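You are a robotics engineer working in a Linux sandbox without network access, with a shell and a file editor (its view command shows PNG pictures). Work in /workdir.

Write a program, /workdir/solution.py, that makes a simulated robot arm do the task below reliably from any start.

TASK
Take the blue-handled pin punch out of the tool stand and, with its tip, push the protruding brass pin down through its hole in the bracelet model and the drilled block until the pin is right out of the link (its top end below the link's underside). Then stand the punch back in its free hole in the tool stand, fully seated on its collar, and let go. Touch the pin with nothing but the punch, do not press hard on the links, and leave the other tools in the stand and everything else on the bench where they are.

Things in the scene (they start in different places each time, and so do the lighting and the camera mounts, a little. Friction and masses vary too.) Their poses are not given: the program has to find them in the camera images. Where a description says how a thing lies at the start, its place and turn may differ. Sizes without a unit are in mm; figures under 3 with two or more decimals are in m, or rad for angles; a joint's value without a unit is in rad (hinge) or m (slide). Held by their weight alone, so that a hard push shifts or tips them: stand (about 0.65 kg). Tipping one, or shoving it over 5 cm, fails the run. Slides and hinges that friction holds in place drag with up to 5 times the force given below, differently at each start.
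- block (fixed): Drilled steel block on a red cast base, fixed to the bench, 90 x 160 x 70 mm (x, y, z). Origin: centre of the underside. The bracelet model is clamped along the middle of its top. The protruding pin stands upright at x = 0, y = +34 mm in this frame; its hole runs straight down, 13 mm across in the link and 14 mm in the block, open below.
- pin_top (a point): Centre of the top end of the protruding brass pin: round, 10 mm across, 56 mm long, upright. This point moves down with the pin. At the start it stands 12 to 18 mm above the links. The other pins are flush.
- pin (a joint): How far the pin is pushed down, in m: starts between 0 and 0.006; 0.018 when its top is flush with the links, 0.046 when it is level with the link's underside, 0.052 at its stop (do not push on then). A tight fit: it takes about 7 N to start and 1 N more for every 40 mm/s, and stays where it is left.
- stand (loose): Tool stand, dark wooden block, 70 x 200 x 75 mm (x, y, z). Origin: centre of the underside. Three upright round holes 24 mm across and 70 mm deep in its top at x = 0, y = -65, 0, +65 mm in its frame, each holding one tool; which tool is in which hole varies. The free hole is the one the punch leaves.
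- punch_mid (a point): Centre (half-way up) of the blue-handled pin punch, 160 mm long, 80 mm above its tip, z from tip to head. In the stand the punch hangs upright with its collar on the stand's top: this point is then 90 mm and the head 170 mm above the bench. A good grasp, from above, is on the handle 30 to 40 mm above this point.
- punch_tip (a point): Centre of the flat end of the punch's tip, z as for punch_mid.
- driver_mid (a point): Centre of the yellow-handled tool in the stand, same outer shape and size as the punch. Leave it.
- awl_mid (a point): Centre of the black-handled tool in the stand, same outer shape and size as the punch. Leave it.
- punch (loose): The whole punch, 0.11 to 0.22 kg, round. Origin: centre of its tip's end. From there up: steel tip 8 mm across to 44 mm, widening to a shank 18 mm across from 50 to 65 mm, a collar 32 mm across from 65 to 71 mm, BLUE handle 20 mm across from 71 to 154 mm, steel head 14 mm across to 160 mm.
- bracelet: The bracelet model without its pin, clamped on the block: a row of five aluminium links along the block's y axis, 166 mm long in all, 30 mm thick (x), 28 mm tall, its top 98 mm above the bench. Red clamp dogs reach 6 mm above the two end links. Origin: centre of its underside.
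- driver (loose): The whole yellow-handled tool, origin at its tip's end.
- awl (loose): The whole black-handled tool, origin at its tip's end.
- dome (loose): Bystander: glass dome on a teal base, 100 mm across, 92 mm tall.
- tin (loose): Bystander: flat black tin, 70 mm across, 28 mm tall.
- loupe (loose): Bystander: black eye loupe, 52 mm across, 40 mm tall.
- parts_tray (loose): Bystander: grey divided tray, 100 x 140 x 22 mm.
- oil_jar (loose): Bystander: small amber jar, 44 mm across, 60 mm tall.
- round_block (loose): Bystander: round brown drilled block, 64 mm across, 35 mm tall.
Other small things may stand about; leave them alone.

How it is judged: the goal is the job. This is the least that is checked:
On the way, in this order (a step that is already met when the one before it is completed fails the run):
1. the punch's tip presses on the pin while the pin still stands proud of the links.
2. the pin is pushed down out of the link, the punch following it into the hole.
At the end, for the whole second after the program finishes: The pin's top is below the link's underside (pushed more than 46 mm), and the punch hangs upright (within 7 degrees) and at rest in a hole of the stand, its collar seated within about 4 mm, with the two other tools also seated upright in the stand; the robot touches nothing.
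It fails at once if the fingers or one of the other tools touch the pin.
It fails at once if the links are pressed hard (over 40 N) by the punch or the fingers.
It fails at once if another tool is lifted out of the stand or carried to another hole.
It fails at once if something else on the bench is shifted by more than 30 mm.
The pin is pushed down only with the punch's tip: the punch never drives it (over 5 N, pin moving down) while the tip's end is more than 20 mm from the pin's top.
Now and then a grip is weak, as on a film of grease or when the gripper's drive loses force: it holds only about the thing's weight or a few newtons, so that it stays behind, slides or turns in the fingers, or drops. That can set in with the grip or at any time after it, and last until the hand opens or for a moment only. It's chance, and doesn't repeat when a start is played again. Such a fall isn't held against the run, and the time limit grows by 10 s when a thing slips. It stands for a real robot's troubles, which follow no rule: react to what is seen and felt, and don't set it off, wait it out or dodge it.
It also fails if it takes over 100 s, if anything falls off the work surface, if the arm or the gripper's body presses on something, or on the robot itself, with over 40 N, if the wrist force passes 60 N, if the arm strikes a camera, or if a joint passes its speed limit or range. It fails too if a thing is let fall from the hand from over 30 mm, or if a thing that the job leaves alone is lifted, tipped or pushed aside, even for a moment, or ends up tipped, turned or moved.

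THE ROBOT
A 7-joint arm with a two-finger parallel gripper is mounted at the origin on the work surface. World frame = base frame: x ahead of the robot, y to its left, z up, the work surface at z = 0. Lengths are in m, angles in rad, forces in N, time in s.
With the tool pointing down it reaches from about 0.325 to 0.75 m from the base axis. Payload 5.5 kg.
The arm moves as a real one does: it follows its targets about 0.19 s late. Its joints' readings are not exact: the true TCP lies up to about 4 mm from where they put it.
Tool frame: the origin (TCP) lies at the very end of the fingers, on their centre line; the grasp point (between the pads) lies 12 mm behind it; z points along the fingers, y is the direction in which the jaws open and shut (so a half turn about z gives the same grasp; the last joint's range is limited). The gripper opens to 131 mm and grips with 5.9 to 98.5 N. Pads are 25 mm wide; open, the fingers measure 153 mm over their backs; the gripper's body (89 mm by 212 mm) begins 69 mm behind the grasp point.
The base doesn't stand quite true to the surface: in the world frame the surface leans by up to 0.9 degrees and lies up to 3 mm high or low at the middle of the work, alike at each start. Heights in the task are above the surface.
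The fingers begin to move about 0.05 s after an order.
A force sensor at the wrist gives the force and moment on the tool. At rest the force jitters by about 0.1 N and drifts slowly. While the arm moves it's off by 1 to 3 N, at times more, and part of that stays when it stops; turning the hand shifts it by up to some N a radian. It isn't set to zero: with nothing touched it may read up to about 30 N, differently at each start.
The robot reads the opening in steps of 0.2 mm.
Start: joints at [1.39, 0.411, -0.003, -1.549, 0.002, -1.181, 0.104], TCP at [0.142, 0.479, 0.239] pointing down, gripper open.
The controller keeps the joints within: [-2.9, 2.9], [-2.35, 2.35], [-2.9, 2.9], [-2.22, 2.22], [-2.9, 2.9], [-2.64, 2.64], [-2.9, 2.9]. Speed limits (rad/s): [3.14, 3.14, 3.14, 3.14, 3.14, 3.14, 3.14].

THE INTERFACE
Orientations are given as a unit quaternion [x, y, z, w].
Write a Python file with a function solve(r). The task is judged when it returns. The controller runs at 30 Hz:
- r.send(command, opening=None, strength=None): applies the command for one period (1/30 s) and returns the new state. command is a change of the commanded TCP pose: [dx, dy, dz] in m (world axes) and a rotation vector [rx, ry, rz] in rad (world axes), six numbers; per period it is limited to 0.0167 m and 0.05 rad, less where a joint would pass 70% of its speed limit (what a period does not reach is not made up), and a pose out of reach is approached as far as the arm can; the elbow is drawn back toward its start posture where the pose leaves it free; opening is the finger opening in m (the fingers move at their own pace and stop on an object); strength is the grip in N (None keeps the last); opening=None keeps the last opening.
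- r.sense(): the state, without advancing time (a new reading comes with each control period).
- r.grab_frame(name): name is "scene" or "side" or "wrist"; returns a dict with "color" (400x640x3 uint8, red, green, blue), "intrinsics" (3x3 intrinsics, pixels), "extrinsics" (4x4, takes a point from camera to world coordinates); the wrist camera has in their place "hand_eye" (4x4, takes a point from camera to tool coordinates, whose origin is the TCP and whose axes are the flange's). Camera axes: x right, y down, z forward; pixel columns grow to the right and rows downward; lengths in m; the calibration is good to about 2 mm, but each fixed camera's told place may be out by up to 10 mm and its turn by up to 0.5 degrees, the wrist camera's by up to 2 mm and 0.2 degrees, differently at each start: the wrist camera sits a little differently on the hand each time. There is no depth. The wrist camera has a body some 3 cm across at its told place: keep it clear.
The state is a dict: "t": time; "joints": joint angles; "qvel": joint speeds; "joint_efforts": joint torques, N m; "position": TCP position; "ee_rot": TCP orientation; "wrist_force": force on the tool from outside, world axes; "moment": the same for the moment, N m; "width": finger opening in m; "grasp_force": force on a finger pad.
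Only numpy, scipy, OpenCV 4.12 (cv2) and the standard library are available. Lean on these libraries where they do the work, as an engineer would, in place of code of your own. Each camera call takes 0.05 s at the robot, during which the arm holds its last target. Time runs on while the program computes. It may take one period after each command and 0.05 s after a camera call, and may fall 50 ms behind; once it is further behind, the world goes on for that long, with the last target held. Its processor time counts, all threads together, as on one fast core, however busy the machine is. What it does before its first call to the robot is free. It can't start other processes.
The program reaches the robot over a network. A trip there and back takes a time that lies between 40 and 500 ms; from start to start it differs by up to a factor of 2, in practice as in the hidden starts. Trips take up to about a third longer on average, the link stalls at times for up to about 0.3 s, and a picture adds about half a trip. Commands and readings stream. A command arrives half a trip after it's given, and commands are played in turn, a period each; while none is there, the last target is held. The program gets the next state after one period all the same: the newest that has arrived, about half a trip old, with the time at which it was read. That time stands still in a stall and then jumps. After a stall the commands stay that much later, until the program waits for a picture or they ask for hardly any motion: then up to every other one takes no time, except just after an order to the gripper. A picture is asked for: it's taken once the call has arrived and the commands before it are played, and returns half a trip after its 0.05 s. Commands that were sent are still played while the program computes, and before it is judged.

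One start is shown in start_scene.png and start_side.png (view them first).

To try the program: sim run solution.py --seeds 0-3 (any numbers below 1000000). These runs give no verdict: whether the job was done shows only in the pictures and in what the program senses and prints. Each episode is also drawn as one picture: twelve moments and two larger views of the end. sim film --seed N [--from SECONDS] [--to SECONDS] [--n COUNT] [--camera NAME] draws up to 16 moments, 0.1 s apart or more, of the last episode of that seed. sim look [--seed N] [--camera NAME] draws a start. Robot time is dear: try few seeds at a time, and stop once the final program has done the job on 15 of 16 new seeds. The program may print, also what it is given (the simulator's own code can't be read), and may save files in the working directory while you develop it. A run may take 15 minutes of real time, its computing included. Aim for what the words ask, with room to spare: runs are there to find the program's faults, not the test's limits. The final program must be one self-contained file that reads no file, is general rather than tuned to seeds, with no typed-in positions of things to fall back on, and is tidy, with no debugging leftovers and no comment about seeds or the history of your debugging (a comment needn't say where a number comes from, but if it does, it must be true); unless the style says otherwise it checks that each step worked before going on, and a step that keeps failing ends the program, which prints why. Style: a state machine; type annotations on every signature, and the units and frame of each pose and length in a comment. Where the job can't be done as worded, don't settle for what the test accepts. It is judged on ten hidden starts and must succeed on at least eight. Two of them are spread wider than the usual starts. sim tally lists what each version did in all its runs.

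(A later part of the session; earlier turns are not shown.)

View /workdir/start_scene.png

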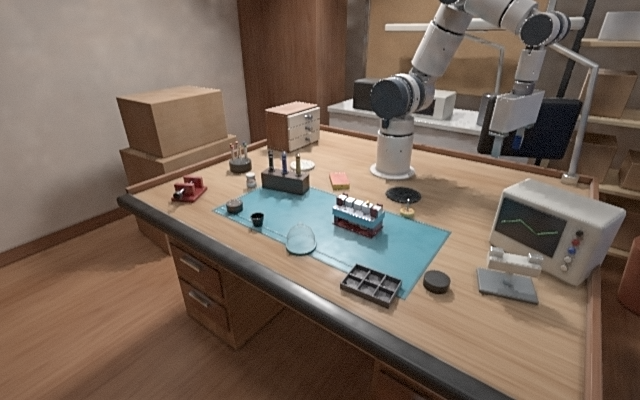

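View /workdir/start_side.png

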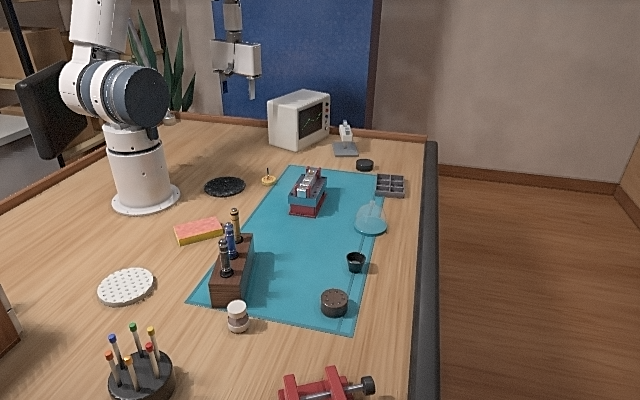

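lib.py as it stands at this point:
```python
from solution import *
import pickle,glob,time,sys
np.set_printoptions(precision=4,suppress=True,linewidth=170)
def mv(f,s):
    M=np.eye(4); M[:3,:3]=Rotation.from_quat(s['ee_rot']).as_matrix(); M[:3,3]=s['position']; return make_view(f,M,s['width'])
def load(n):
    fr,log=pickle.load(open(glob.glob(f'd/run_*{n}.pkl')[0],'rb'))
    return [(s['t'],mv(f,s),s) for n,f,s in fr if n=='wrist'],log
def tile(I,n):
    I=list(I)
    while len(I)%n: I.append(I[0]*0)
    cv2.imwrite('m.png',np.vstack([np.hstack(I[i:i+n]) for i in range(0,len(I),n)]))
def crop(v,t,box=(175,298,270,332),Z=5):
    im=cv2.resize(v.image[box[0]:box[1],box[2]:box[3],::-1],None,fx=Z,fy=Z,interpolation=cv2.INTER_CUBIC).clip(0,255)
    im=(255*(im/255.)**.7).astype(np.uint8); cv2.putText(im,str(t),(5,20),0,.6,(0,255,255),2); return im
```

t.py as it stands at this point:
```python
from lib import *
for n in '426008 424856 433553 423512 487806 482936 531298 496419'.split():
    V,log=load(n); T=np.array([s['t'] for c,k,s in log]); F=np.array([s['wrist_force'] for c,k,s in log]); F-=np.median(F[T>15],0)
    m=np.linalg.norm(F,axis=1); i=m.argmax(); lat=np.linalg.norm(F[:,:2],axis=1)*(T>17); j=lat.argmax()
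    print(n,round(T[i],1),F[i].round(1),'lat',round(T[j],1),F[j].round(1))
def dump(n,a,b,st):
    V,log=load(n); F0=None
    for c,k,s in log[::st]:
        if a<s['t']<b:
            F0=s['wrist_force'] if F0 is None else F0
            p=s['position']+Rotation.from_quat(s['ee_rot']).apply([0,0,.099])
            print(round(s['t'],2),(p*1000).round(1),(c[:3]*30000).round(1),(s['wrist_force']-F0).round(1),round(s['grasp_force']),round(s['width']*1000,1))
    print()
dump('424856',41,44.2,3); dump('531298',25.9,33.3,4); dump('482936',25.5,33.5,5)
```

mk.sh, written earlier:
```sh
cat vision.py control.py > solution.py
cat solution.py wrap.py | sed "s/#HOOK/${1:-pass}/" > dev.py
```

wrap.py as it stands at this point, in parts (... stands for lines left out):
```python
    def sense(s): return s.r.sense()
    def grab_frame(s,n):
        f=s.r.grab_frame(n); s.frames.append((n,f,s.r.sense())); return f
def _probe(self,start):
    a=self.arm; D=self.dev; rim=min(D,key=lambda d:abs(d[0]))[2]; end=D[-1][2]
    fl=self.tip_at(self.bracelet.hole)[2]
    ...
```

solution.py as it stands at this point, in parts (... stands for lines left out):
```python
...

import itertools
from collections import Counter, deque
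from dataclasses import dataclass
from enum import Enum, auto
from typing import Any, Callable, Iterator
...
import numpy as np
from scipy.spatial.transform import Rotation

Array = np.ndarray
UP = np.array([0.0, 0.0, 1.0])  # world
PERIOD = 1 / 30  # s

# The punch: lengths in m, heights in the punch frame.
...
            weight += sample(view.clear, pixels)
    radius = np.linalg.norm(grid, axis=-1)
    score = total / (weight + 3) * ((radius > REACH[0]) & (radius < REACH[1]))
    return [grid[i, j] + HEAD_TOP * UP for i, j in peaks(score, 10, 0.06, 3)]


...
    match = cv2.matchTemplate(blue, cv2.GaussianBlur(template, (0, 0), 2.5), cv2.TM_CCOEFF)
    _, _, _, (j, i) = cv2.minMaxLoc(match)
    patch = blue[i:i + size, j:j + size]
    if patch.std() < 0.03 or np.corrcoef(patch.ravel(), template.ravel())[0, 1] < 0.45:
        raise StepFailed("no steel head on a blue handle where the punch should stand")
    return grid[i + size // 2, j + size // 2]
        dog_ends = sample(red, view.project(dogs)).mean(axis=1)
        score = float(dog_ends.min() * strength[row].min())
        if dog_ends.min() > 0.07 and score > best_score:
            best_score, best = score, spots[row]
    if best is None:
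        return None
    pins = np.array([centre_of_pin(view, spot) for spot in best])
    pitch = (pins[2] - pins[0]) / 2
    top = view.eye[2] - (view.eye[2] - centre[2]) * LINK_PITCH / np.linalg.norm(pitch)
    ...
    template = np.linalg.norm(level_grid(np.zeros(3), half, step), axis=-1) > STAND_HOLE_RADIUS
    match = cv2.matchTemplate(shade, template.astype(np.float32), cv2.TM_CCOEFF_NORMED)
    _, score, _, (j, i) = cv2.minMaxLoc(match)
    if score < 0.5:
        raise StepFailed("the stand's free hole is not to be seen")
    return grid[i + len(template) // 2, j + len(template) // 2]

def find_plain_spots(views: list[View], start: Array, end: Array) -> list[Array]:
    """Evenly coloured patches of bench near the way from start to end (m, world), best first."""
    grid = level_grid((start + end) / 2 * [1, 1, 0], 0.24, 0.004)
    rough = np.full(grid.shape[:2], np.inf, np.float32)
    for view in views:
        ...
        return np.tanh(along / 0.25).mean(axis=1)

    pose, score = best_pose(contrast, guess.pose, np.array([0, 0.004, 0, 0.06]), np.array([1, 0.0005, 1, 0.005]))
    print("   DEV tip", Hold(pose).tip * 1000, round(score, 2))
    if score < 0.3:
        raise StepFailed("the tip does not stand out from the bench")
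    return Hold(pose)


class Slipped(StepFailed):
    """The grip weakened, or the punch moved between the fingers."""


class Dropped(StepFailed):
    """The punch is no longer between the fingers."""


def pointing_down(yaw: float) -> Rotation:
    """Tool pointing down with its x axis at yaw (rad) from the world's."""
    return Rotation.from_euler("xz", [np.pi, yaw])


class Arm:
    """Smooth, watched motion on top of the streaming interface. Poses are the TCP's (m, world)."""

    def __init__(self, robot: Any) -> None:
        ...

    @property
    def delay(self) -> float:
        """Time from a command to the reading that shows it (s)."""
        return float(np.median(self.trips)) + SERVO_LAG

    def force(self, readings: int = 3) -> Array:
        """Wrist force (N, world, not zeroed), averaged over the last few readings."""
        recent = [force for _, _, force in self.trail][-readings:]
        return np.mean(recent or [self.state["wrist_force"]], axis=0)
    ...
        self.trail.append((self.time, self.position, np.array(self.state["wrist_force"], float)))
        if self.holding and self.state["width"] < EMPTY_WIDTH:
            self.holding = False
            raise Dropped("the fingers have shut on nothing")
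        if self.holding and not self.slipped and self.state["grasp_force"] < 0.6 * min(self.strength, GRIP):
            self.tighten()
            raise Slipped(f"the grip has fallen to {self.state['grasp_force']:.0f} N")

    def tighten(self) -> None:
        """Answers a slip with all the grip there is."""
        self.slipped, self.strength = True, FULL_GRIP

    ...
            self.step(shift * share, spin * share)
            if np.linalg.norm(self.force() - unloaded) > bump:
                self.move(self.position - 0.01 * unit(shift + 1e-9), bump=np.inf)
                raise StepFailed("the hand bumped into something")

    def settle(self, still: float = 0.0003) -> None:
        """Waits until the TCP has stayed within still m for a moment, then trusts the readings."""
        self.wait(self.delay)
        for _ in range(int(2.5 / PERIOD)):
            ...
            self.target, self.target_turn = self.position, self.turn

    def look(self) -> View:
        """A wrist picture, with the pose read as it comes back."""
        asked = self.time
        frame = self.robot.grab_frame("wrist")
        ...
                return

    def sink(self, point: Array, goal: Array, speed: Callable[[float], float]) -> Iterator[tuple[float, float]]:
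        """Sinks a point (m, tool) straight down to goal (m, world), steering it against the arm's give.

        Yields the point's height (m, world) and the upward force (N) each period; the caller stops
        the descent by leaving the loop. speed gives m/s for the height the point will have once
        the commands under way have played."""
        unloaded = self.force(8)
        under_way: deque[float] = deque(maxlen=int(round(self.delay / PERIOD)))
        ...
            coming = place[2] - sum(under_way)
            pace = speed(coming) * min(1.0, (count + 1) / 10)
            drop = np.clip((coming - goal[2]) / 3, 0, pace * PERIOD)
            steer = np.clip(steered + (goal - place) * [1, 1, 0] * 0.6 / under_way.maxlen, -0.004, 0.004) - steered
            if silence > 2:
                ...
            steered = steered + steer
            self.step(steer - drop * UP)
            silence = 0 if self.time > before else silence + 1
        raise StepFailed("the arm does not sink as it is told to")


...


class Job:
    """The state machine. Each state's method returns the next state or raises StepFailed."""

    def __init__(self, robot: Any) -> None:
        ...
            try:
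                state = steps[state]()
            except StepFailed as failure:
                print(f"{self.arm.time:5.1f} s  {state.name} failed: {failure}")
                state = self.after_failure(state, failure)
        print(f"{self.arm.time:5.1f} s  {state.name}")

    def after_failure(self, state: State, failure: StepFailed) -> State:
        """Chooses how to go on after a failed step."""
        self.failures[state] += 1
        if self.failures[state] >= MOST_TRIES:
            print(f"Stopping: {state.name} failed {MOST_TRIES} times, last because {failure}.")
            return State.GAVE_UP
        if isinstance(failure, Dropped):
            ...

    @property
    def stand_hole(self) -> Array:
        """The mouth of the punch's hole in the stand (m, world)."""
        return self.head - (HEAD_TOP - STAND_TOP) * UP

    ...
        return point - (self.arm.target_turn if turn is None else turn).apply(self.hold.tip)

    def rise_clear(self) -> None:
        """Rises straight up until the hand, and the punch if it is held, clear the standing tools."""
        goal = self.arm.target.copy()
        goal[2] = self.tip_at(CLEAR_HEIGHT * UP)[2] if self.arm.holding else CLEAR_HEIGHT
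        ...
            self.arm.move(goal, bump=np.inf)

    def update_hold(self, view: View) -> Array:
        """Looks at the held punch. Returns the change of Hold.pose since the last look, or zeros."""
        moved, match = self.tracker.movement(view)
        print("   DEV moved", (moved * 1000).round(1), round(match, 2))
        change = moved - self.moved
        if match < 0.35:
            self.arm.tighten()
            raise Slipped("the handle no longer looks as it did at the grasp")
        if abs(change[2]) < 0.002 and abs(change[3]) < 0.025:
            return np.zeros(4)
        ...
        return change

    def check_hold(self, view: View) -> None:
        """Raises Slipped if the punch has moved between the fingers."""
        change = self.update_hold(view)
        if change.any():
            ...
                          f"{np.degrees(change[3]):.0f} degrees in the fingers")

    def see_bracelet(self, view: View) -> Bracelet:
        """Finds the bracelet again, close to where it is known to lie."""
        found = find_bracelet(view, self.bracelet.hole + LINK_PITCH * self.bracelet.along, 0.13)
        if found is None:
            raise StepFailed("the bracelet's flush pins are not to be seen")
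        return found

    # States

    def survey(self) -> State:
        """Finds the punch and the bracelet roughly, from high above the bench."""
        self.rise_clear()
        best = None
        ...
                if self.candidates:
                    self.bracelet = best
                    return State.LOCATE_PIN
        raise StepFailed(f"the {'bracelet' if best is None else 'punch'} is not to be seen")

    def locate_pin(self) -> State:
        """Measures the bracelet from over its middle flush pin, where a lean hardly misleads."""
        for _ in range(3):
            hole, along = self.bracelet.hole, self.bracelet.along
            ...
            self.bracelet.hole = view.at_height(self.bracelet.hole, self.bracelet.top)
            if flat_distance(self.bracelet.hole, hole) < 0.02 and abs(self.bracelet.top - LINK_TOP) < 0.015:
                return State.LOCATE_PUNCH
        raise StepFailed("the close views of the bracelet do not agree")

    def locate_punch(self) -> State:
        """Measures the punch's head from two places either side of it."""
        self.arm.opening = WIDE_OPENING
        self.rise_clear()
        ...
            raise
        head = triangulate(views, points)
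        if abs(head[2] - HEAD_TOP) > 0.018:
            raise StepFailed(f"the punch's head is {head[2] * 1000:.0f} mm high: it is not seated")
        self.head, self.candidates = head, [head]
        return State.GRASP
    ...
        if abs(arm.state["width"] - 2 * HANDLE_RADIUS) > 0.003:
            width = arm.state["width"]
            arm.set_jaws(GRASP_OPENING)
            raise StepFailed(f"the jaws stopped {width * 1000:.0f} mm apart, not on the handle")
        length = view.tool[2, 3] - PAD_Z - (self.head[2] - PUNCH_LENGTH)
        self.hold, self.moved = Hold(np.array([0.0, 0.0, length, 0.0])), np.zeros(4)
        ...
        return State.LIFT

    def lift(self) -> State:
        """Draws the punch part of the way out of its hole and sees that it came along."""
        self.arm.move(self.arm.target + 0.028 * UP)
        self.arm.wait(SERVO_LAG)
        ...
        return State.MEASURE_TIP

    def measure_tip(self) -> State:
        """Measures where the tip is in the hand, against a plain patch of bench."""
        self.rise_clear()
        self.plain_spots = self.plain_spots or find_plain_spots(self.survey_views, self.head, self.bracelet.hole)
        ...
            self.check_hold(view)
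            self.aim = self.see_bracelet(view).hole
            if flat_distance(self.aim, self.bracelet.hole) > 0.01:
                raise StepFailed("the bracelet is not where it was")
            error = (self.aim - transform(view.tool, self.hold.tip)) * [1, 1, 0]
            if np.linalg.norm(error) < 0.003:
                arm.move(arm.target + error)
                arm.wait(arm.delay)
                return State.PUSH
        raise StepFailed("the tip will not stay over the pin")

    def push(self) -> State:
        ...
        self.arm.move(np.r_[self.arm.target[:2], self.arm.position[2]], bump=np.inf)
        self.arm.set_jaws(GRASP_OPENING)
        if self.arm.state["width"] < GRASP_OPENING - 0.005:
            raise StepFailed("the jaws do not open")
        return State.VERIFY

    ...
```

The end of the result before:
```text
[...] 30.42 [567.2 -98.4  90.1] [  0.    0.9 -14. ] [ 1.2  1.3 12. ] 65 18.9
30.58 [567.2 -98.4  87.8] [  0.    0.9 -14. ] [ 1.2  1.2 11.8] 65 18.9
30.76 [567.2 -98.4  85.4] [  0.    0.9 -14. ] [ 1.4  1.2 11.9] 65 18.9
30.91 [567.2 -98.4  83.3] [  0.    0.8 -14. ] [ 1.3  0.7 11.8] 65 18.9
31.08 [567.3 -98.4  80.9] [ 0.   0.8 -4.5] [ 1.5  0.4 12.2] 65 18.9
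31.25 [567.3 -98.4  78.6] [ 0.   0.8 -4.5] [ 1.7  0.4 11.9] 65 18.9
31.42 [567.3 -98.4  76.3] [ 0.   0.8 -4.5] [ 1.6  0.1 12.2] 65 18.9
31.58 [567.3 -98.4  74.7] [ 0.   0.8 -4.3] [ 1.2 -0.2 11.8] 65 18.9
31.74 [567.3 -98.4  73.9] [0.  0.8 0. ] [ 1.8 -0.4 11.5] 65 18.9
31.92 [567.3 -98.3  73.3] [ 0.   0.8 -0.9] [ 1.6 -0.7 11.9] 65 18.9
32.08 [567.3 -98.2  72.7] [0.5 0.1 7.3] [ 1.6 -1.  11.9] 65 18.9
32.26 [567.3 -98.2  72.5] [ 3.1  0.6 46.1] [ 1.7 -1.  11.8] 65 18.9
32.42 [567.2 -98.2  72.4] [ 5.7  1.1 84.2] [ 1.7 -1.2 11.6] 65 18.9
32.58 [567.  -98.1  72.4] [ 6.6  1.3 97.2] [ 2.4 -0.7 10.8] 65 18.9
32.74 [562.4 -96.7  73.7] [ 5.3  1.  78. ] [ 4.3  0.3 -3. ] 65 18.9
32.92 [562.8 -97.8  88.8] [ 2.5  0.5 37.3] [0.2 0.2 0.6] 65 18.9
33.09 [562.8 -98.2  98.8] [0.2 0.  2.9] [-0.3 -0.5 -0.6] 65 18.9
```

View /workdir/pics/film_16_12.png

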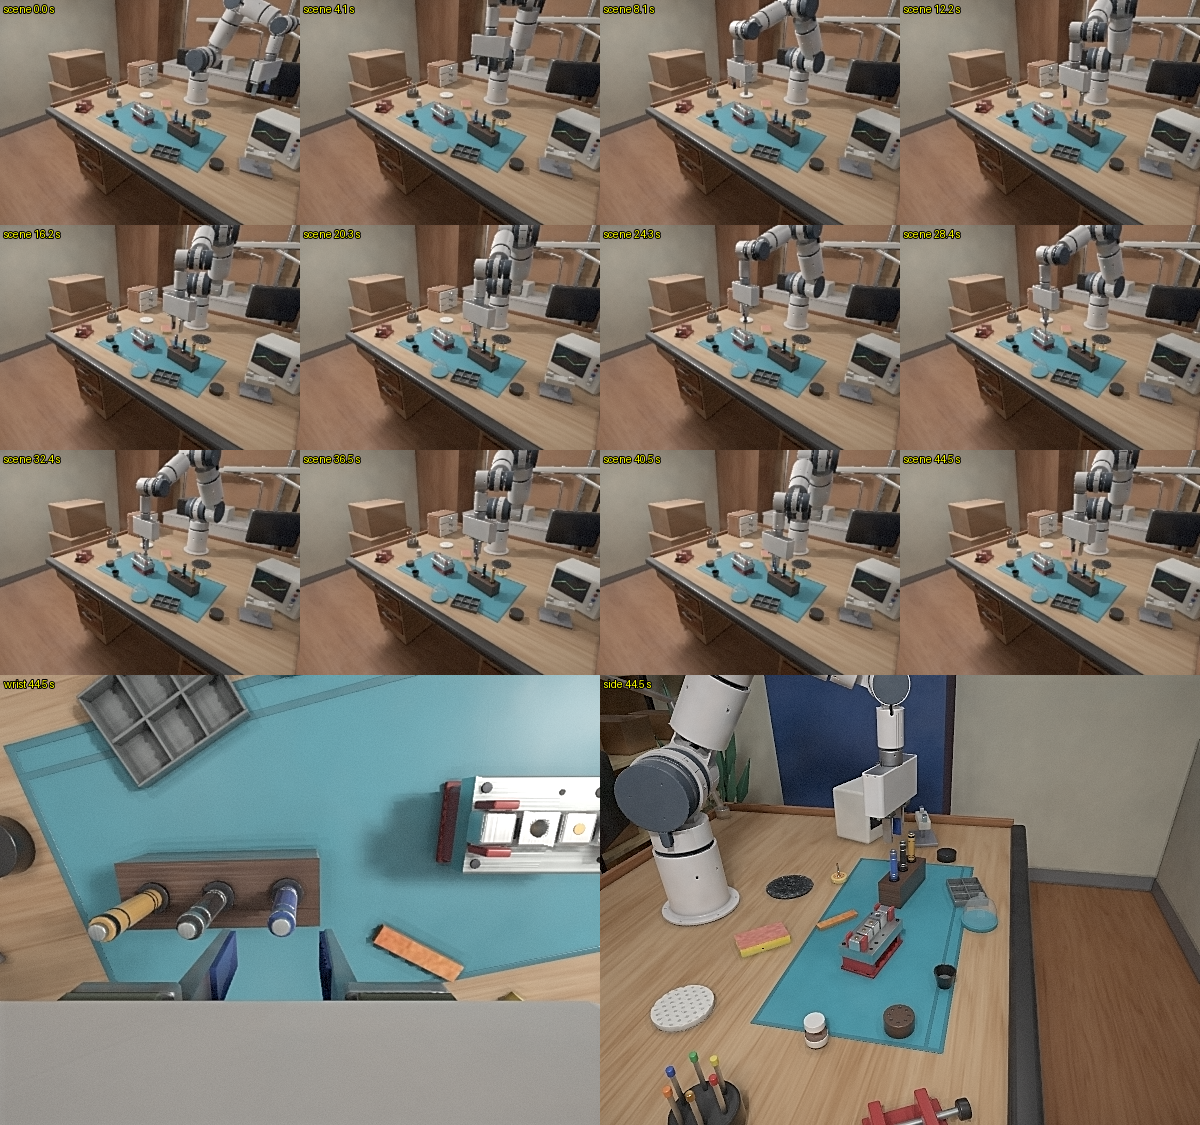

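```bash
cd /workdir; cat > control.py <<'E'


# ---------------------------------------------------------------------------------------------
# Motion
# ---------------------------------------------------------------------------------------------

WIDE_OPENING = 0.131  # m
GRASP_OPENING = 0.050  # m; fits between the neighbouring tools
LOOSE_OPENING = 0.028  # m; frees the handle but keeps it between the pads
EMPTY_WIDTH = 0.012  # m; jaws closer than this hold no part of the punch
GRIP = 65.0  # N
FULL_GRIP = 98.5  # N
GENTLE_GRIP = 12.0  # N; the punch slides rather than press hard
BUMP_FORCE = 15.0  # N; more than this during a free move is a collision
SERVO_LAG = 0.19  # s
ARM_SPAN = 0.78  # m, from shoulder to wrist with the elbow almost straight
LEVEL_WRIST = -0.029  # m, world: the downward TCP's height when the wrist is level with the shoulder


class Slipped(StepFailed):
    """The grip weakened, or the punch moved between the fingers."""


class Dropped(StepFailed):
    """The punch is no longer between the fingers."""


def pointing_down(yaw: float) -> Rotation:
    """Tool pointing down with its x axis at yaw (rad) from the world's."""
    return Rotation.from_euler("xz", [np.pi, yaw])


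def within_reach(goal: Array) -> Array:
    """Draws a downward TCP position (m, world) toward the base until the arm can get there."""
    most = np.sqrt(ARM_SPAN ** 2 - (goal[2] - LEVEL_WRIST) ** 2)
    return np.r_[goal[:2] * min(1.0, most / np.linalg.norm(goal[:2])), goal[2]]


class Arm:
    """Smooth, watched motion on top of the streaming interface."""

    def __init__(self, robot: Any) -> None:
        self.robot = robot
        self.state: dict[str, Any] = robot.sense()
        self.target = self.position  # commanded TCP position (m, world)
        self.target_turn = self.turn  # commanded orientation (tool to world)
        self.trail: deque[tuple[float, Array, Array]] = deque(maxlen=45)  # s, TCP (m), force (N); world
        self.trips = [0.3]  # estimates of the link's round trip (s)
        self.opening, self.strength = WIDE_OPENING, GRIP  # m, N
        self.holding = False  # the punch should be between the fingers
        self.slipped = False  # the present grip has been found weak

    @property
    def time(self) -> float:
        """When the newest reading was taken (s)."""
        return float(self.state["t"])

    @property
    def position(self) -> Array:
        """The TCP as last read (m, world)."""
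        return np.array(self.state["position"], float)

    @property
    def turn(self) -> Rotation:
        """The orientation as last read (tool to world)."""
        return Rotation.from_quat(self.state["ee_rot"])

    @property
    def delay(self) -> float:
        """Time from a command to the reading that shows it (s)."""
        return float(np.median(self.trips)) + SERVO_LAG

    def force(self, readings: int = 3) -> Array:
        """Wrist force (N, world, not zeroed), averaged over the last few readings."""
        recent = [force for _, _, force in self.trail][-readings:]
        return np.mean(recent or [self.state["wrist_force"]], axis=0)

    def step(self, shift: Array = ZERO, spin: Array = ZERO) -> None:
        """One period: shifts (m) and turns (rad) the target in world axes, and watches the grip."""
        self.state = self.robot.send(np.r_[shift, spin], opening=self.opening, strength=self.strength)
        self.target = self.target + shift
        self.target_turn = Rotation.from_rotvec(spin) * self.target_turn
        self.trail.append((self.time, self.position, np.array(self.state["wrist_force"], float)))
        if self.holding and self.state["width"] < EMPTY_WIDTH:
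            self.holding = False
            raise Dropped("the fingers have shut on nothing")
        if self.holding and not self.slipped and self.state["grasp_force"] < 0.85 * self.strength:
            self.tighten()
            raise Slipped(f"the grip has fallen to {self.state['grasp_force']:.0f} N")

    def tighten(self) -> None:
        """Answers a slip with all the grip there is."""
        self.slipped, self.strength = True, FULL_GRIP

    def wait(self, seconds: float) -> None:
        """Holds the target."""
        for _ in range(int(np.ceil(seconds / PERIOD))):
            self.step()

    def move(self, goal: Array, turn: Rotation | None = None, speed: float = 0.42,
             bump: float = BUMP_FORCE) -> None:
        """Minimum-jerk straight move of the TCP to goal (m, world) at up to speed m/s; stops at bump N."""
        shift = within_reach(goal) - self.target
        spin = ZERO if turn is None else (turn * self.target_turn.inv()).as_rotvec()
        length, angle = np.linalg.norm(shift), np.linalg.norm(spin)
        seconds = max(1.875 * length / speed, 1.875 * angle / 1.2, 2.2 * np.sqrt(length), 0.25)
        phase = np.linspace(0, 1, int(np.ceil(seconds / PERIOD)) + 1)
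        unloaded = self.force()
        for share in np.diff(phase ** 3 * (10 - 15 * phase + 6 * phase ** 2)):
            self.step(shift * share, spin * share)
            if np.linalg.norm(self.force() - unloaded) > bump:
                self.move(self.position - 0.01 * unit(shift + 1e-9), bump=np.inf)
                raise StepFailed("the hand bumped into something")

    def move_to_height(self, z: float, speed: float = 0.42, bump: float = BUMP_FORCE) -> None:
        """Moves the TCP straight up or down to z (m, world)."""
        self.move(np.r_[self.target[:2], z], speed=speed, bump=bump)

    def settle(self, still: float) -> None:
        """Waits until the TCP has stayed within still m for a moment, then trusts the readings."""
        self.wait(self.delay)
        for _ in range(int(2.5 / PERIOD)):
            recent = np.array([place for t, place, _ in self.trail if t > self.time - 0.3])
            near = np.linalg.norm(self.position - self.target) < 0.012
            if near and len(np.unique(recent, axis=0)) > 4 and np.ptp(recent, axis=0).max() < still:
                break
            self.step()
        if np.linalg.norm(self.position - self.target) > 0.003:
            self.target, self.target_turn = self.position, self.turn

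    def look(self) -> View:
        """A wrist picture, with the pose read as it comes back."""
        asked = self.time
        frame = self.robot.grab_frame("wrist")
        self.state = self.robot.sense()
        self.trips.append(float(np.clip((self.time - asked - 0.05) / 1.5, 0.04, 0.7)))
        tool = np.eye(4)
        tool[:3, :3], tool[:3, 3] = self.turn.as_matrix(), self.position
        return make_view(frame, tool, self.state["width"])

    def look_from(self, goal: Array, turn: Rotation | None = None, still: float = 0.0003) -> View:
        """Moves the TCP to goal (m, world), comes to rest within still m and takes a wrist picture."""
        self.move(goal, turn)
        self.settle(still)
        return self.look()

    def open_jaws(self, opening: float) -> None:
        """Opens the jaws to opening m and sees that they got there."""
        self.holding, self.slipped, self.opening = False, False, opening
        for _ in range(int(2.0 / PERIOD)):
            self.step()
            if abs(self.state["width"] - opening) < 0.002:
                return
        raise StepFailed("the jaws do not open")

    def grip_handle(self) -> None:
        """Shuts the jaws and sees that they stopped on the handle."""
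        self.opening, self.strength = 0.0, GRIP
        for _ in range(int(1.5 / PERIOD)):
            self.step()
            if self.state["grasp_force"] > 0.95 * GRIP:
                break
        width = self.state["width"]
        if abs(width - 2 * HANDLE_RADIUS) > 0.003:
            self.open_jaws(GRASP_OPENING)
            raise StepFailed(f"the jaws stopped {width * 1000:.0f} mm apart, not on the handle")
        self.holding = True

    def sink(self, point: Array, goal: Array, speed: Callable[[float], float]) -> Iterator[tuple[float, float]]:
        """Sinks a point (m, tool) straight down to goal (m, world), steering it against the arm's give.

        Yields the point's height (m, world) and the upward force (N) each period; the caller stops
        the descent by leaving the loop. speed gives m/s for the height the point will have once
        the commands under way have played."""
        unloaded = self.force(8)
        under_way: deque[float] = deque(maxlen=int(round(self.delay / PERIOD)))  # m per period
        steered = ZERO  # sideways correction so far (m, world)
        silence = 0  # periods without a fresh reading
        for count in range(int(20 / PERIOD)):
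            place, before = self.position + self.turn.apply(point), self.time
            yield place[2], float((self.force(2) - unloaded)[2])
            if place[2] < goal[2] + 0.0005:
                return
            drop, steer = 0.0, ZERO
            if silence <= 2:
                coming = place[2] - sum(under_way)
                pace = speed(coming) * min(1.0, (count + 1) / 10)
                drop = float(np.clip((coming - goal[2]) / 3, 0, pace * PERIOD))
                wanted = steered + (goal - place) * LEVEL * 0.6 / under_way.maxlen
                steer = np.clip(wanted, -0.004, 0.004) - steered
            under_way.append(drop)
            steered = steered + steer
            self.step(steer - drop * UP)
            silence = 0 if self.time > before else silence + 1
        raise StepFailed("the arm does not sink as it is told to")


# ---------------------------------------------------------------------------------------------
# The job
# ---------------------------------------------------------------------------------------------

SURVEY_POSES = [(0.45, 0.20, 0.36), (0.45, -0.20, 0.36),  # TCP (m, world); the rest only if needed
                (0.55, -0.25, 0.33), (0.55, 0.20, 0.33), (0.36, 0.25, 0.36), (0.36, -0.30, 0.36)]
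CLEAR_HEIGHT = 0.205  # m, world: whatever hangs lowest passes over the standing tools at this height
HOVER = 0.032  # m: the tip's height over the links or the stand while it is lined up

# Levels: heights (m) from the links' top.
PIN_LEAST_PROUD = 0.012
CAPTIVE_LEVEL = -0.012  # with its tip deeper than this the punch cannot topple out of the link
PIN_OUT_LEVEL = -0.030  # 2 mm under the link's underside
PIN_GOAL = -0.032
PIN_STOP = -0.034

CREEP = 0.002  # m: how far the arm may go on after a hard contact before it is felt
PUSH_SPEED = 0.014  # m/s
LEAST_DRAG = 4.5  # N; a smaller force does not move the pin
MOST_PUSH = 44.0  # N
MOST_TRIES = 5


class State(Enum):
    SURVEY = auto()
    LOCATE_PIN = auto()
    LOCATE_PUNCH = auto()
    GRASP = auto()
    LIFT = auto()
    MEASURE_TIP = auto()
    ALIGN = auto()
    PUSH = auto()
    WITHDRAW = auto()
    REGRIP = auto()
    RETURN = auto()
    SEAT = auto()
    RELEASE = auto()
    VERIFY = auto()
    DONE = auto()
    GAVE_UP = auto()


# Where to go on from when a state fails; a state that is not listed is tried again.
AFTER_FAILURE = {State.LOCATE_PIN: State.SURVEY, State.GRASP: State.LOCATE_PUNCH, State.LIFT: State.SEAT,
                 State.PUSH: State.WITHDRAW, State.WITHDRAW: State.ALIGN, State.REGRIP: State.GAVE_UP,
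                 State.SEAT: State.RETURN, State.VERIFY: State.LOCATE_PUNCH}
# The same after a slip: the punch goes back to the stand, where it can be taken afresh.
AFTER_SLIP = {State.LIFT: State.SEAT, State.MEASURE_TIP: State.RETURN, State.ALIGN: State.RETURN,
              State.PUSH: State.WITHDRAW}


class Job:
    """The state machine. Each state's method returns the next state or raises StepFailed."""

    def __init__(self, robot: Any) -> None:
        self.arm = Arm(robot)
        self.failures: Counter[State] = Counter()
        self.abandoned = False  # the punch is only to be put back
        self.survey_views: list[View] = []
        self.candidates: list[Array] = []  # where the punch's head may be (m, world)
        self.plain_spots: list[Array] = []  # backgrounds to see the tip against (m, world)
        self.bracelet = Bracelet(ZERO, ZERO, 0.0, 0.0)
        self.work_turn = pointing_down(0.0)  # lays the bracelet across the wrist picture (tool to world)
        self.head = ZERO  # top of the punch's head as it stands in the stand (m, world)
        self.hold = Hold(np.zeros(4))
        self.tracker: HandleTracker | None = None
        self.moved = np.zeros(4)  # change of Hold.pose since the grasp that hold already includes
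        self.aim = ZERO  # mouth of the pin's hole as seen from just above it (m, world)
        self.push_start = ZERO  # TCP target over that hole with no load on the arm (m, world)
        self.drag = 0.0  # force it takes to move the pin (N)
        self.driven_to = PIN_LEAST_PROUD  # lowest level at which that force was felt (m)
        self.reached = HOVER  # level the tip got to in the last push (m)
        self.pin_out = False

    def run(self) -> None:
        """Steps through the states until the job is done or given up."""
        steps: dict[State, Callable[[], State]] = {
            State.SURVEY: self.survey, State.LOCATE_PIN: self.locate_pin,
            State.LOCATE_PUNCH: self.locate_punch, State.GRASP: self.grasp, State.LIFT: self.lift,
            State.MEASURE_TIP: self.measure_tip, State.ALIGN: self.align, State.PUSH: self.push,
            State.WITHDRAW: self.withdraw, State.REGRIP: self.regrip, State.RETURN: self.return_to_stand,
            State.SEAT: self.seat, State.RELEASE: self.release, State.VERIFY: self.verify}
        state = State.SURVEY
        while state in steps:
            self.say(state.name)
            try:
                state = steps[state]()
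            except StepFailed as failure:
                self.say(f"{state.name} failed: {failure}")
                state = self.after_failure(state, failure)
        self.say(state.name)

    def after_failure(self, state: State, failure: StepFailed) -> State:
        """Chooses how to go on after a failed step."""
        self.failures[state] += 1
        if self.failures[state] >= MOST_TRIES:
            self.say(f"Stopping: {state.name} failed {MOST_TRIES} times, last because {failure}")
            self.abandoned = True
            can_put_back = self.arm.holding and state not in (State.RETURN, State.SEAT, State.RELEASE)
            return State.RETURN if can_put_back else State.GAVE_UP
        if isinstance(failure, Dropped):
            if flat_distance(self.arm.position, self.head) < 0.03:
                self.arm.opening = GRASP_OPENING
                return State.LOCATE_PUNCH
            self.say("Stopping: the punch fell away from the stand, and cannot be stood up again from above")
            return State.GAVE_UP
        if state is State.LOCATE_PUNCH and self.tracker is None and self.failures[state] % 2 == 0:
            return State.SURVEY
        return (AFTER_SLIP if isinstance(failure, Slipped) else AFTER_FAILURE).get(state, state)

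    # Helpers

    def say(self, text: str) -> None:
        print(f"{self.arm.time:5.1f} s  {text}")

    @property
    def stand_hole(self) -> Array:
        """The mouth of the punch's hole in the stand (m, world)."""
        return self.head - (HEAD_TOP - STAND_TOP) * UP

    def tip_at(self, point: Array, turn: Rotation | None = None) -> Array:
        """The TCP position that puts the punch's tip at point (both m, world)."""
        return point - (self.arm.target_turn if turn is None else turn).apply(self.hold.tip)

    def rise_clear(self) -> None:
        """Rises straight up until the hand, and the punch if it is held, clear the standing tools."""
        height = self.tip_at(CLEAR_HEIGHT * UP)[2] if self.arm.holding else CLEAR_HEIGHT
        if height > self.arm.target[2] + 0.005:
            self.arm.move_to_height(height, bump=np.inf)
            self.arm.wait(0.1)

    def update_hold(self, view: View) -> Array:
        """Looks at the held punch. Returns the change of Hold.pose since the last look, or zeros."""
        moved, match = self.tracker.movement(view)
        change = moved - self.moved
        if match < 0.35:
            self.arm.tighten()
            raise Slipped("the handle no longer looks as it did at the grasp")
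        if abs(change[2]) < 0.002 and abs(change[3]) < 0.025:
            return np.zeros(4)
        self.say(f"the punch slid {change[2] * 1000:.0f} mm and turned {np.degrees(change[3]):.0f} degrees")
        self.hold, self.moved = Hold(self.hold.pose + change), moved
        self.arm.tighten()
        return change

    def check_hold(self, view: View) -> None:
        """Raises Slipped if the punch has moved between the fingers."""
        if self.update_hold(view).any():
            raise Slipped("the punch moved between the fingers")

    def see_bracelet(self, view: View) -> Bracelet:
        """Finds the bracelet again, close to where it is known to lie."""
        found = find_bracelet(view, self.bracelet.hole + LINK_PITCH * self.bracelet.along, 0.13)
        if found is None:
            raise StepFailed("the bracelet's flush pins are not to be seen")
        return found

    def after_standing(self) -> State:
        """What is left to do once the punch has been seen standing in the stand."""
        if self.pin_out:
            return State.DONE
        return State.GAVE_UP if self.abandoned else State.GRASP

    # States

    def survey(self) -> State:
        """Finds the punch and the bracelet roughly, from high above the bench."""
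        self.rise_clear()
        best = None
        for pose in SURVEY_POSES[len(self.survey_views) % len(SURVEY_POSES):]:
            view = self.arm.look_from(np.array(pose), pointing_down(0.0), still=0.01)
            self.survey_views.append(view)
            found = find_bracelet(view, np.r_[view.eye[0] - 0.04, view.eye[1], LINK_TOP], 0.34)
            if found is not None and (best is None or found.score > best.score):
                best = found
            if best is not None and len(self.survey_views) > 1:
                self.candidates = find_standing_punches(self.survey_views)
                if self.candidates:
                    self.bracelet = best
                    return State.LOCATE_PIN
        raise StepFailed(f"the {'bracelet' if best is None else 'punch'} is not to be seen")

    def locate_pin(self) -> State:
        """Measures the bracelet from over its middle flush pin, where a lean hardly misleads."""
        for _ in range(3):
            hole, along = self.bracelet.hole, self.bracelet.along
            self.work_turn = pointing_down(np.arctan2(along[1], along[0]) % np.pi - np.pi / 2)
            view = self.arm.look_from(np.r_[(hole + 2 * LINK_PITCH * along)[:2], CLEAR_HEIGHT], self.work_turn)
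            found = self.see_bracelet(view)
            if abs(found.top - LINK_TOP) < 0.018:
                self.bracelet = replace(found, hole=view.at_height(found.hole, found.top))
                if flat_distance(self.bracelet.hole, hole) < 0.025:
                    return State.LOCATE_PUNCH
        raise StepFailed("the close views of the bracelet do not agree")

    def locate_punch(self) -> State:
        """Measures the punch's head from two places either side of it."""
        self.rise_clear()
        guess = self.candidates[0]
        self.candidates = self.candidates[1:] + [guess]
        aside = self.work_turn.apply([0.0, 0.04, 0.0])  # m, world
        views, points = [], []
        for side in (1, -1) if (self.arm.target - guess) @ aside > 0 else (-1, 1):
            self.arm.move(np.r_[guess[:2], CLEAR_HEIGHT] + side * aside, self.work_turn)
            self.arm.opening = WIDE_OPENING
            self.arm.settle(0.0003)
            views.append(self.arm.look())
            guess = find_head(views[-1], guess, 0.03)
            points.append(guess)
        head = triangulate(views, points)
        expected, margin = (HEAD_TOP, 0.018) if self.tracker is None else (self.head[2], 0.004)  # m
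        if abs(head[2] - expected) > margin:
            raise StepFailed(f"the punch's head is {head[2] * 1000:.0f} mm high: it is not seated")
        self.head, self.candidates = head, [head]
        return self.after_standing()

    def grasp(self) -> State:
        """Takes the handle from above and notes how it looks between the pads."""
        arm = self.arm
        arm.opening = GRASP_OPENING
        arm.move(self.head + 0.02 * UP, self.work_turn)
        arm.wait(0.15)
        arm.move(self.head + (GRASP_HEIGHT - PUNCH_LENGTH + PAD_Z) * UP, speed=0.12)
        arm.settle(0.001)
        arm.grip_handle()
        view = arm.look()
        length = view.tool[2, 3] - PAD_Z - (self.head[2] - PUNCH_LENGTH)  # pads to tip (m)
        self.hold, self.moved = Hold(np.array([0.0, 0.0, length, 0.0])), np.zeros(4)
        self.tracker = HandleTracker(view, self.hold)
        return State.LIFT

    def lift(self) -> State:
        """Draws the punch part of the way out of its hole and sees that it came along."""
        self.arm.move(self.arm.target + 0.028 * UP)
        self.arm.wait(SERVO_LAG)
        self.check_hold(self.arm.look())
        return State.MEASURE_TIP

    def measure_tip(self) -> State:
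        """Measures where the tip is in the hand, against a plain patch of bench."""
        self.rise_clear()
        spots = self.plain_spots or find_plain_spots(self.survey_views, self.head, self.bracelet.hole)
        self.plain_spots = spots[1:] + spots[:1]
        sight = self.work_turn.apply(self.hold.tip - self.survey_views[0].hand_eye[:3, 3])  # m, world
        self.arm.move(self.tip_at(spots[0] + sight * CLEAR_HEIGHT / sight[2]))
        self.arm.wait(SERVO_LAG)
        view = self.arm.look()
        self.check_hold(view)
        self.hold, self.plain_spots = fit_tip(view, self.hold), spots
        return State.ALIGN

    def align(self) -> State:
        """Brings the tip over the pin, judging both in the same picture."""
        arm = self.arm
        self.aim = self.bracelet.hole
        if flat_distance(arm.target, self.aim) > 0.03:
            arm.move(self.tip_at(np.r_[self.aim[:2], CLEAR_HEIGHT - 0.01]))
        for _ in range(3):
            view = arm.look_from(self.tip_at(self.aim + HOVER * UP))
            self.check_hold(view)
            self.aim = self.see_bracelet(view).hole
            if flat_distance(self.aim, self.bracelet.hole) > 0.01:
                raise StepFailed("the bracelet is not where it was")
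            error = (self.aim - transform(view.tool, self.hold.tip)) * LEVEL  # m, world
            if np.linalg.norm(error) < 0.003:
                arm.move(arm.target + error)
                arm.wait(arm.delay)
                return State.PUSH
        raise StepFailed("the tip will not stay over the pin")

    def push(self) -> State:
        """Sinks the tip for as long as the force on it is the pin's drag."""
        top = self.aim[2]

        def speed(height: float) -> float:
            """Creeps (m/s) at the heights (m, world) of the hole's rim and of the pin's stop."""
            level = height - top
            return CREEP / self.arm.delay if abs(level) < 0.003 or level < PIN_STOP + 0.005 else PUSH_SPEED

        self.push_start = self.arm.target
        proud: list[float] = []  # forces met while only the pin can be touched (N)
        for height, load in self.arm.sink(self.hold.tip, self.aim + PIN_GOAL * UP, speed):
            self.reached = level = height - top
            if load > max(0.7 * self.drag, LEAST_DRAG):
                self.driven_to = min(self.driven_to, level)
                if 0.005 < level < PIN_LEAST_PROUD - 0.001:
                    proud.append(load)
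                    self.drag = float(np.median(proud))
            if load > (1.1 * self.drag + 4.0 if level < 0.005 else MOST_PUSH):
                self.say(f"the tip is held up by {load:.0f} N")
                break
            if level < self.driven_to - 0.003:
                self.arm.tighten()
                raise Slipped(f"the tip sinks with only {load:.0f} N on it")
        return State.WITHDRAW

    def withdraw(self) -> State:
        """Backs the tip off, and checks that it was the pin that gave and not the grip."""
        arm = self.arm
        arm.move(np.r_[self.push_start[:2], max(arm.position[2], arm.target[2]) + 0.002], bump=np.inf)
        backed_off = max(self.reached + 0.012, CAPTIVE_LEVEL)  # level (m)
        arm.move_to_height(self.tip_at(self.aim + backed_off * UP)[2], speed=0.1, bump=np.inf)
        arm.wait(SERVO_LAG)
        self.reached -= min(self.update_hold(arm.look())[2], 0.0)
        pin_level = max(self.reached, self.driven_to)
        self.pin_out = pin_level < PIN_OUT_LEVEL
        self.say(f"the pin's top is {pin_level * 1000:.0f} mm from the links' top")
        if arm.slipped:
            return State.REGRIP if pin_level < CAPTIVE_LEVEL else State.RETURN
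        if not self.pin_out:
            raise StepFailed("the pin is not out of the link")
        return State.RETURN

    def regrip(self) -> State:
        """Stands the punch on the pin, deep in the link, and takes a fresh grip before carrying it."""
        arm = self.arm
        resting = self.aim + max(self.reached, self.driven_to) * UP  # the tip on the pin (m, world)
        arm.strength = GENTLE_GRIP
        arm.move_to_height(self.tip_at(resting + 0.001 * UP)[2], speed=0.04, bump=np.inf)
        arm.settle(0.001)
        arm.open_jaws(LOOSE_OPENING)
        arm.move_to_height(resting[2] + GRASP_HEIGHT + PAD_Z, speed=0.06)
        arm.settle(0.001)
        arm.grip_handle()
        self.update_hold(arm.look())
        return State.RETURN

    def return_to_stand(self) -> State:
        """Carries the punch back and lines it up, upright, with the free hole."""
        arm = self.arm
        if flat_distance(arm.target, self.tip_at(self.head)) > 0.02:
            self.rise_clear()
            arm.move(self.tip_at(np.r_[self.head[:2], CLEAR_HEIGHT]))
        view = arm.look_from(self.tip_at(self.stand_hole + HOVER * UP), still=0.002)
        self.update_hold(view)
        self.head = self.head + find_stand_hole(view, self.stand_hole, 0.015) - self.stand_hole
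        lean = self.hold.lean if abs(self.hold.lean) > 0.05 else 0.0  # rad
        upright = self.work_turn * Rotation.from_euler("y", -lean)
        arm.move(self.tip_at(self.stand_hole + HOVER / 2 * UP, upright), upright)
        return State.SEAT

    def seat(self) -> State:
        """Lowers the punch into its hole, gripping it only lightly once it cannot fall far."""
        arm = self.arm
        seated = self.stand_hole[2] - COLLAR_BOTTOM  # the tip's height when the collar is down (m, world)
        for gap in (0.025, 0.001):  # m
            height = self.tip_at((seated + gap) * UP)[2]
            if arm.target[2] > height:
                arm.move_to_height(height, speed=0.12 if gap > 0.01 else 0.05)
            arm.strength = GENTLE_GRIP
        arm.settle(0.001)
        gap = (arm.position + arm.turn.apply(self.hold.tip))[2] - seated
        if gap > 0.005:
            raise StepFailed(f"the punch is held up {gap * 1000:.0f} mm above its seat")
        return State.RELEASE

    def release(self) -> State:
        """Lets go of the seated punch."""
        self.arm.open_jaws(GRASP_OPENING)
        return State.VERIFY

    def verify(self) -> State:
        """Rises off the punch and sees that it stands in its hole."""
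        view = self.arm.look_from(np.r_[self.arm.target[:2], CLEAR_HEIGHT], self.work_turn, still=0.001)
        head = find_head(view, self.head, 0.02)
        if flat_distance(head, self.head) > 0.008:
            raise StepFailed("the punch does not stand where it should")
        self.head = head
        return self.after_standing()


def solve(r: Any) -> None:
    """Does the job on robot r."""
    Job(r).run()
E
python3 - <<'E'
s=open('vision.py').read()
s=s.replace('''    print("   DEV tip", Hold(pose).tip * 1000, round(score, 2))\n''','')
s=s.replace("import dataclass","import dataclass, replace")
s=s.replace("UP = np.array([0.0, 0.0, 1.0])  # world\n","ZERO = np.zeros(3)\nUP = np.array([0.0, 0.0, 1.0])  # world\nLEVEL = np.array([1.0, 1.0, 0.0])  # keeps a world vector's horizontal part\n")
s=s.replace("* [1, 1, 0]","* LEVEL")
open('vision.py','w').write(s)
s=open('wrap.py').read()
i=s.index('def _probe');j=s.index('def solve')
s=s[:i]+'''_sink=Arm.sink
def _s(self,point,goal,speed):
    D=[]
    try:
        for h,l in _sink(self,point,goal,speed):
            D.append((h-goal[2]+PIN_GOAL,l,(self.position+self.turn.apply(point)-goal)[:2])); yield h,l
    finally:
        print('   DEV rim',(min(D,key=lambda d:abs(d[0]))[2]*1000).round(1),'load',round(max(d[1] for d in D),1))
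Arm.sink=_s
'''+s[j:]
open('wrap.py','w').write(s)
E
sh mk.sh
cat > t.py <<'E'
import re
src=open('solution.py').read()
src=src.replace("    if patch.std() < 0.03","    L.append(('head',round(float(patch.std()),2),round(np.corrcoef(patch.ravel(), template.ravel())[0, 1],2)))\n    if patch.std() < 0.03")
src=src.replace("    if score < 0.5:","    L.append(('hole',round(score,2)))\n    if score < 0.5:")
src=src.replace("            best_score, best = score, spots[row]","            best_score, best = score, spots[row]; info=(round(float(dog_ends.min()),2),round(float(strength[row].min()),2))")
src=src.replace("    pins = np.array([centre_of","    L.append(info)\n    pins = np.array([centre_of")
src=src.replace("    return [grid[i, j] + HEAD_TOP","    L.append([round(float(score[i,j]),2) for i,j in peaks(score,10,.02,3)])\n    return [grid[i, j] + HEAD_TOP")
open('sx.py','w').write(src.replace("Array = np.ndarray","Array = np.ndarray; L=[]"))
from lib import *
import sx
for f in sorted(glob.glob('d/run_*')):
    V,log=load(f[-10:-4]); sx.L.clear(); S=[V[0][1],V[1][1]]
    c=sx.find_standing_punches(S)
    B=[sx.find_bracelet(v,np.r_[v.eye[0]-.04,v.eye[1],LINK_TOP],.34) for v in S]; b=max([b for b in B if b],key=lambda b:b.score)
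    sx.L.append('|');b2=sx.find_bracelet(V[2][1],b.hole+b.along*.034,.13)
    p=[sx.find_head(V[i][1],c[0],.03) for i in (3,4)]; h=triangulate([V[3][1],V[4][1]],p)
    for t,v,s in V[5:]:
        if flat_distance(v.tool[:3,3],b.hole)<.02 and v.tool[2,3]>.2: sx.find_bracelet(v,b.hole+b.along*.034,.13)
        if flat_distance(v.tool[:3,3],h)<.02 and v.tool[2,3]>.19 and s['width']<.03: sx.find_stand_hole(v,h-.095*UP,.015)
    print(f[-10:-4],*sx.L,'coarse err',round(flat_distance(c[0],h)*1000),round(flat_distance(b.hole,b2.hole)*1000), 'gf',min(s['grasp_force'] for c_,k,s in log if k['strength']==65 and k['opening']==0 and s['position'][2]>.15 and s['width']<.02))
E
python3 t.py
```

```text
Traceback (most recent call last):
  File "/workdir/t.py", line 20, in <module>
    print(f[-10:-4],*sx.L,'coarse err',round(flat_distance(c[0],h)*1000),round(flat_distance(b.hole,b2.hole)*1000), 'gf',min(s['grasp_force'] for c_,k,s in log if k['strength']==65 and k['opening']==0 and s['position'][2]>.15 and s['width']<.02))
                                                                                                                         ~~~^^^^^^^^^^^^^^^^^^^^^^^^^^^^^^^^^^^^^^^^^^^^^^^^^^^^^^^^^^^^^^^^^^^^^^^^^^^^^^^^^^^^^^^^^^^^^^^^^^^^^^^^^^^^^^^^^^^^^^^^^
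ValueError: min() iterable argument is empty
```

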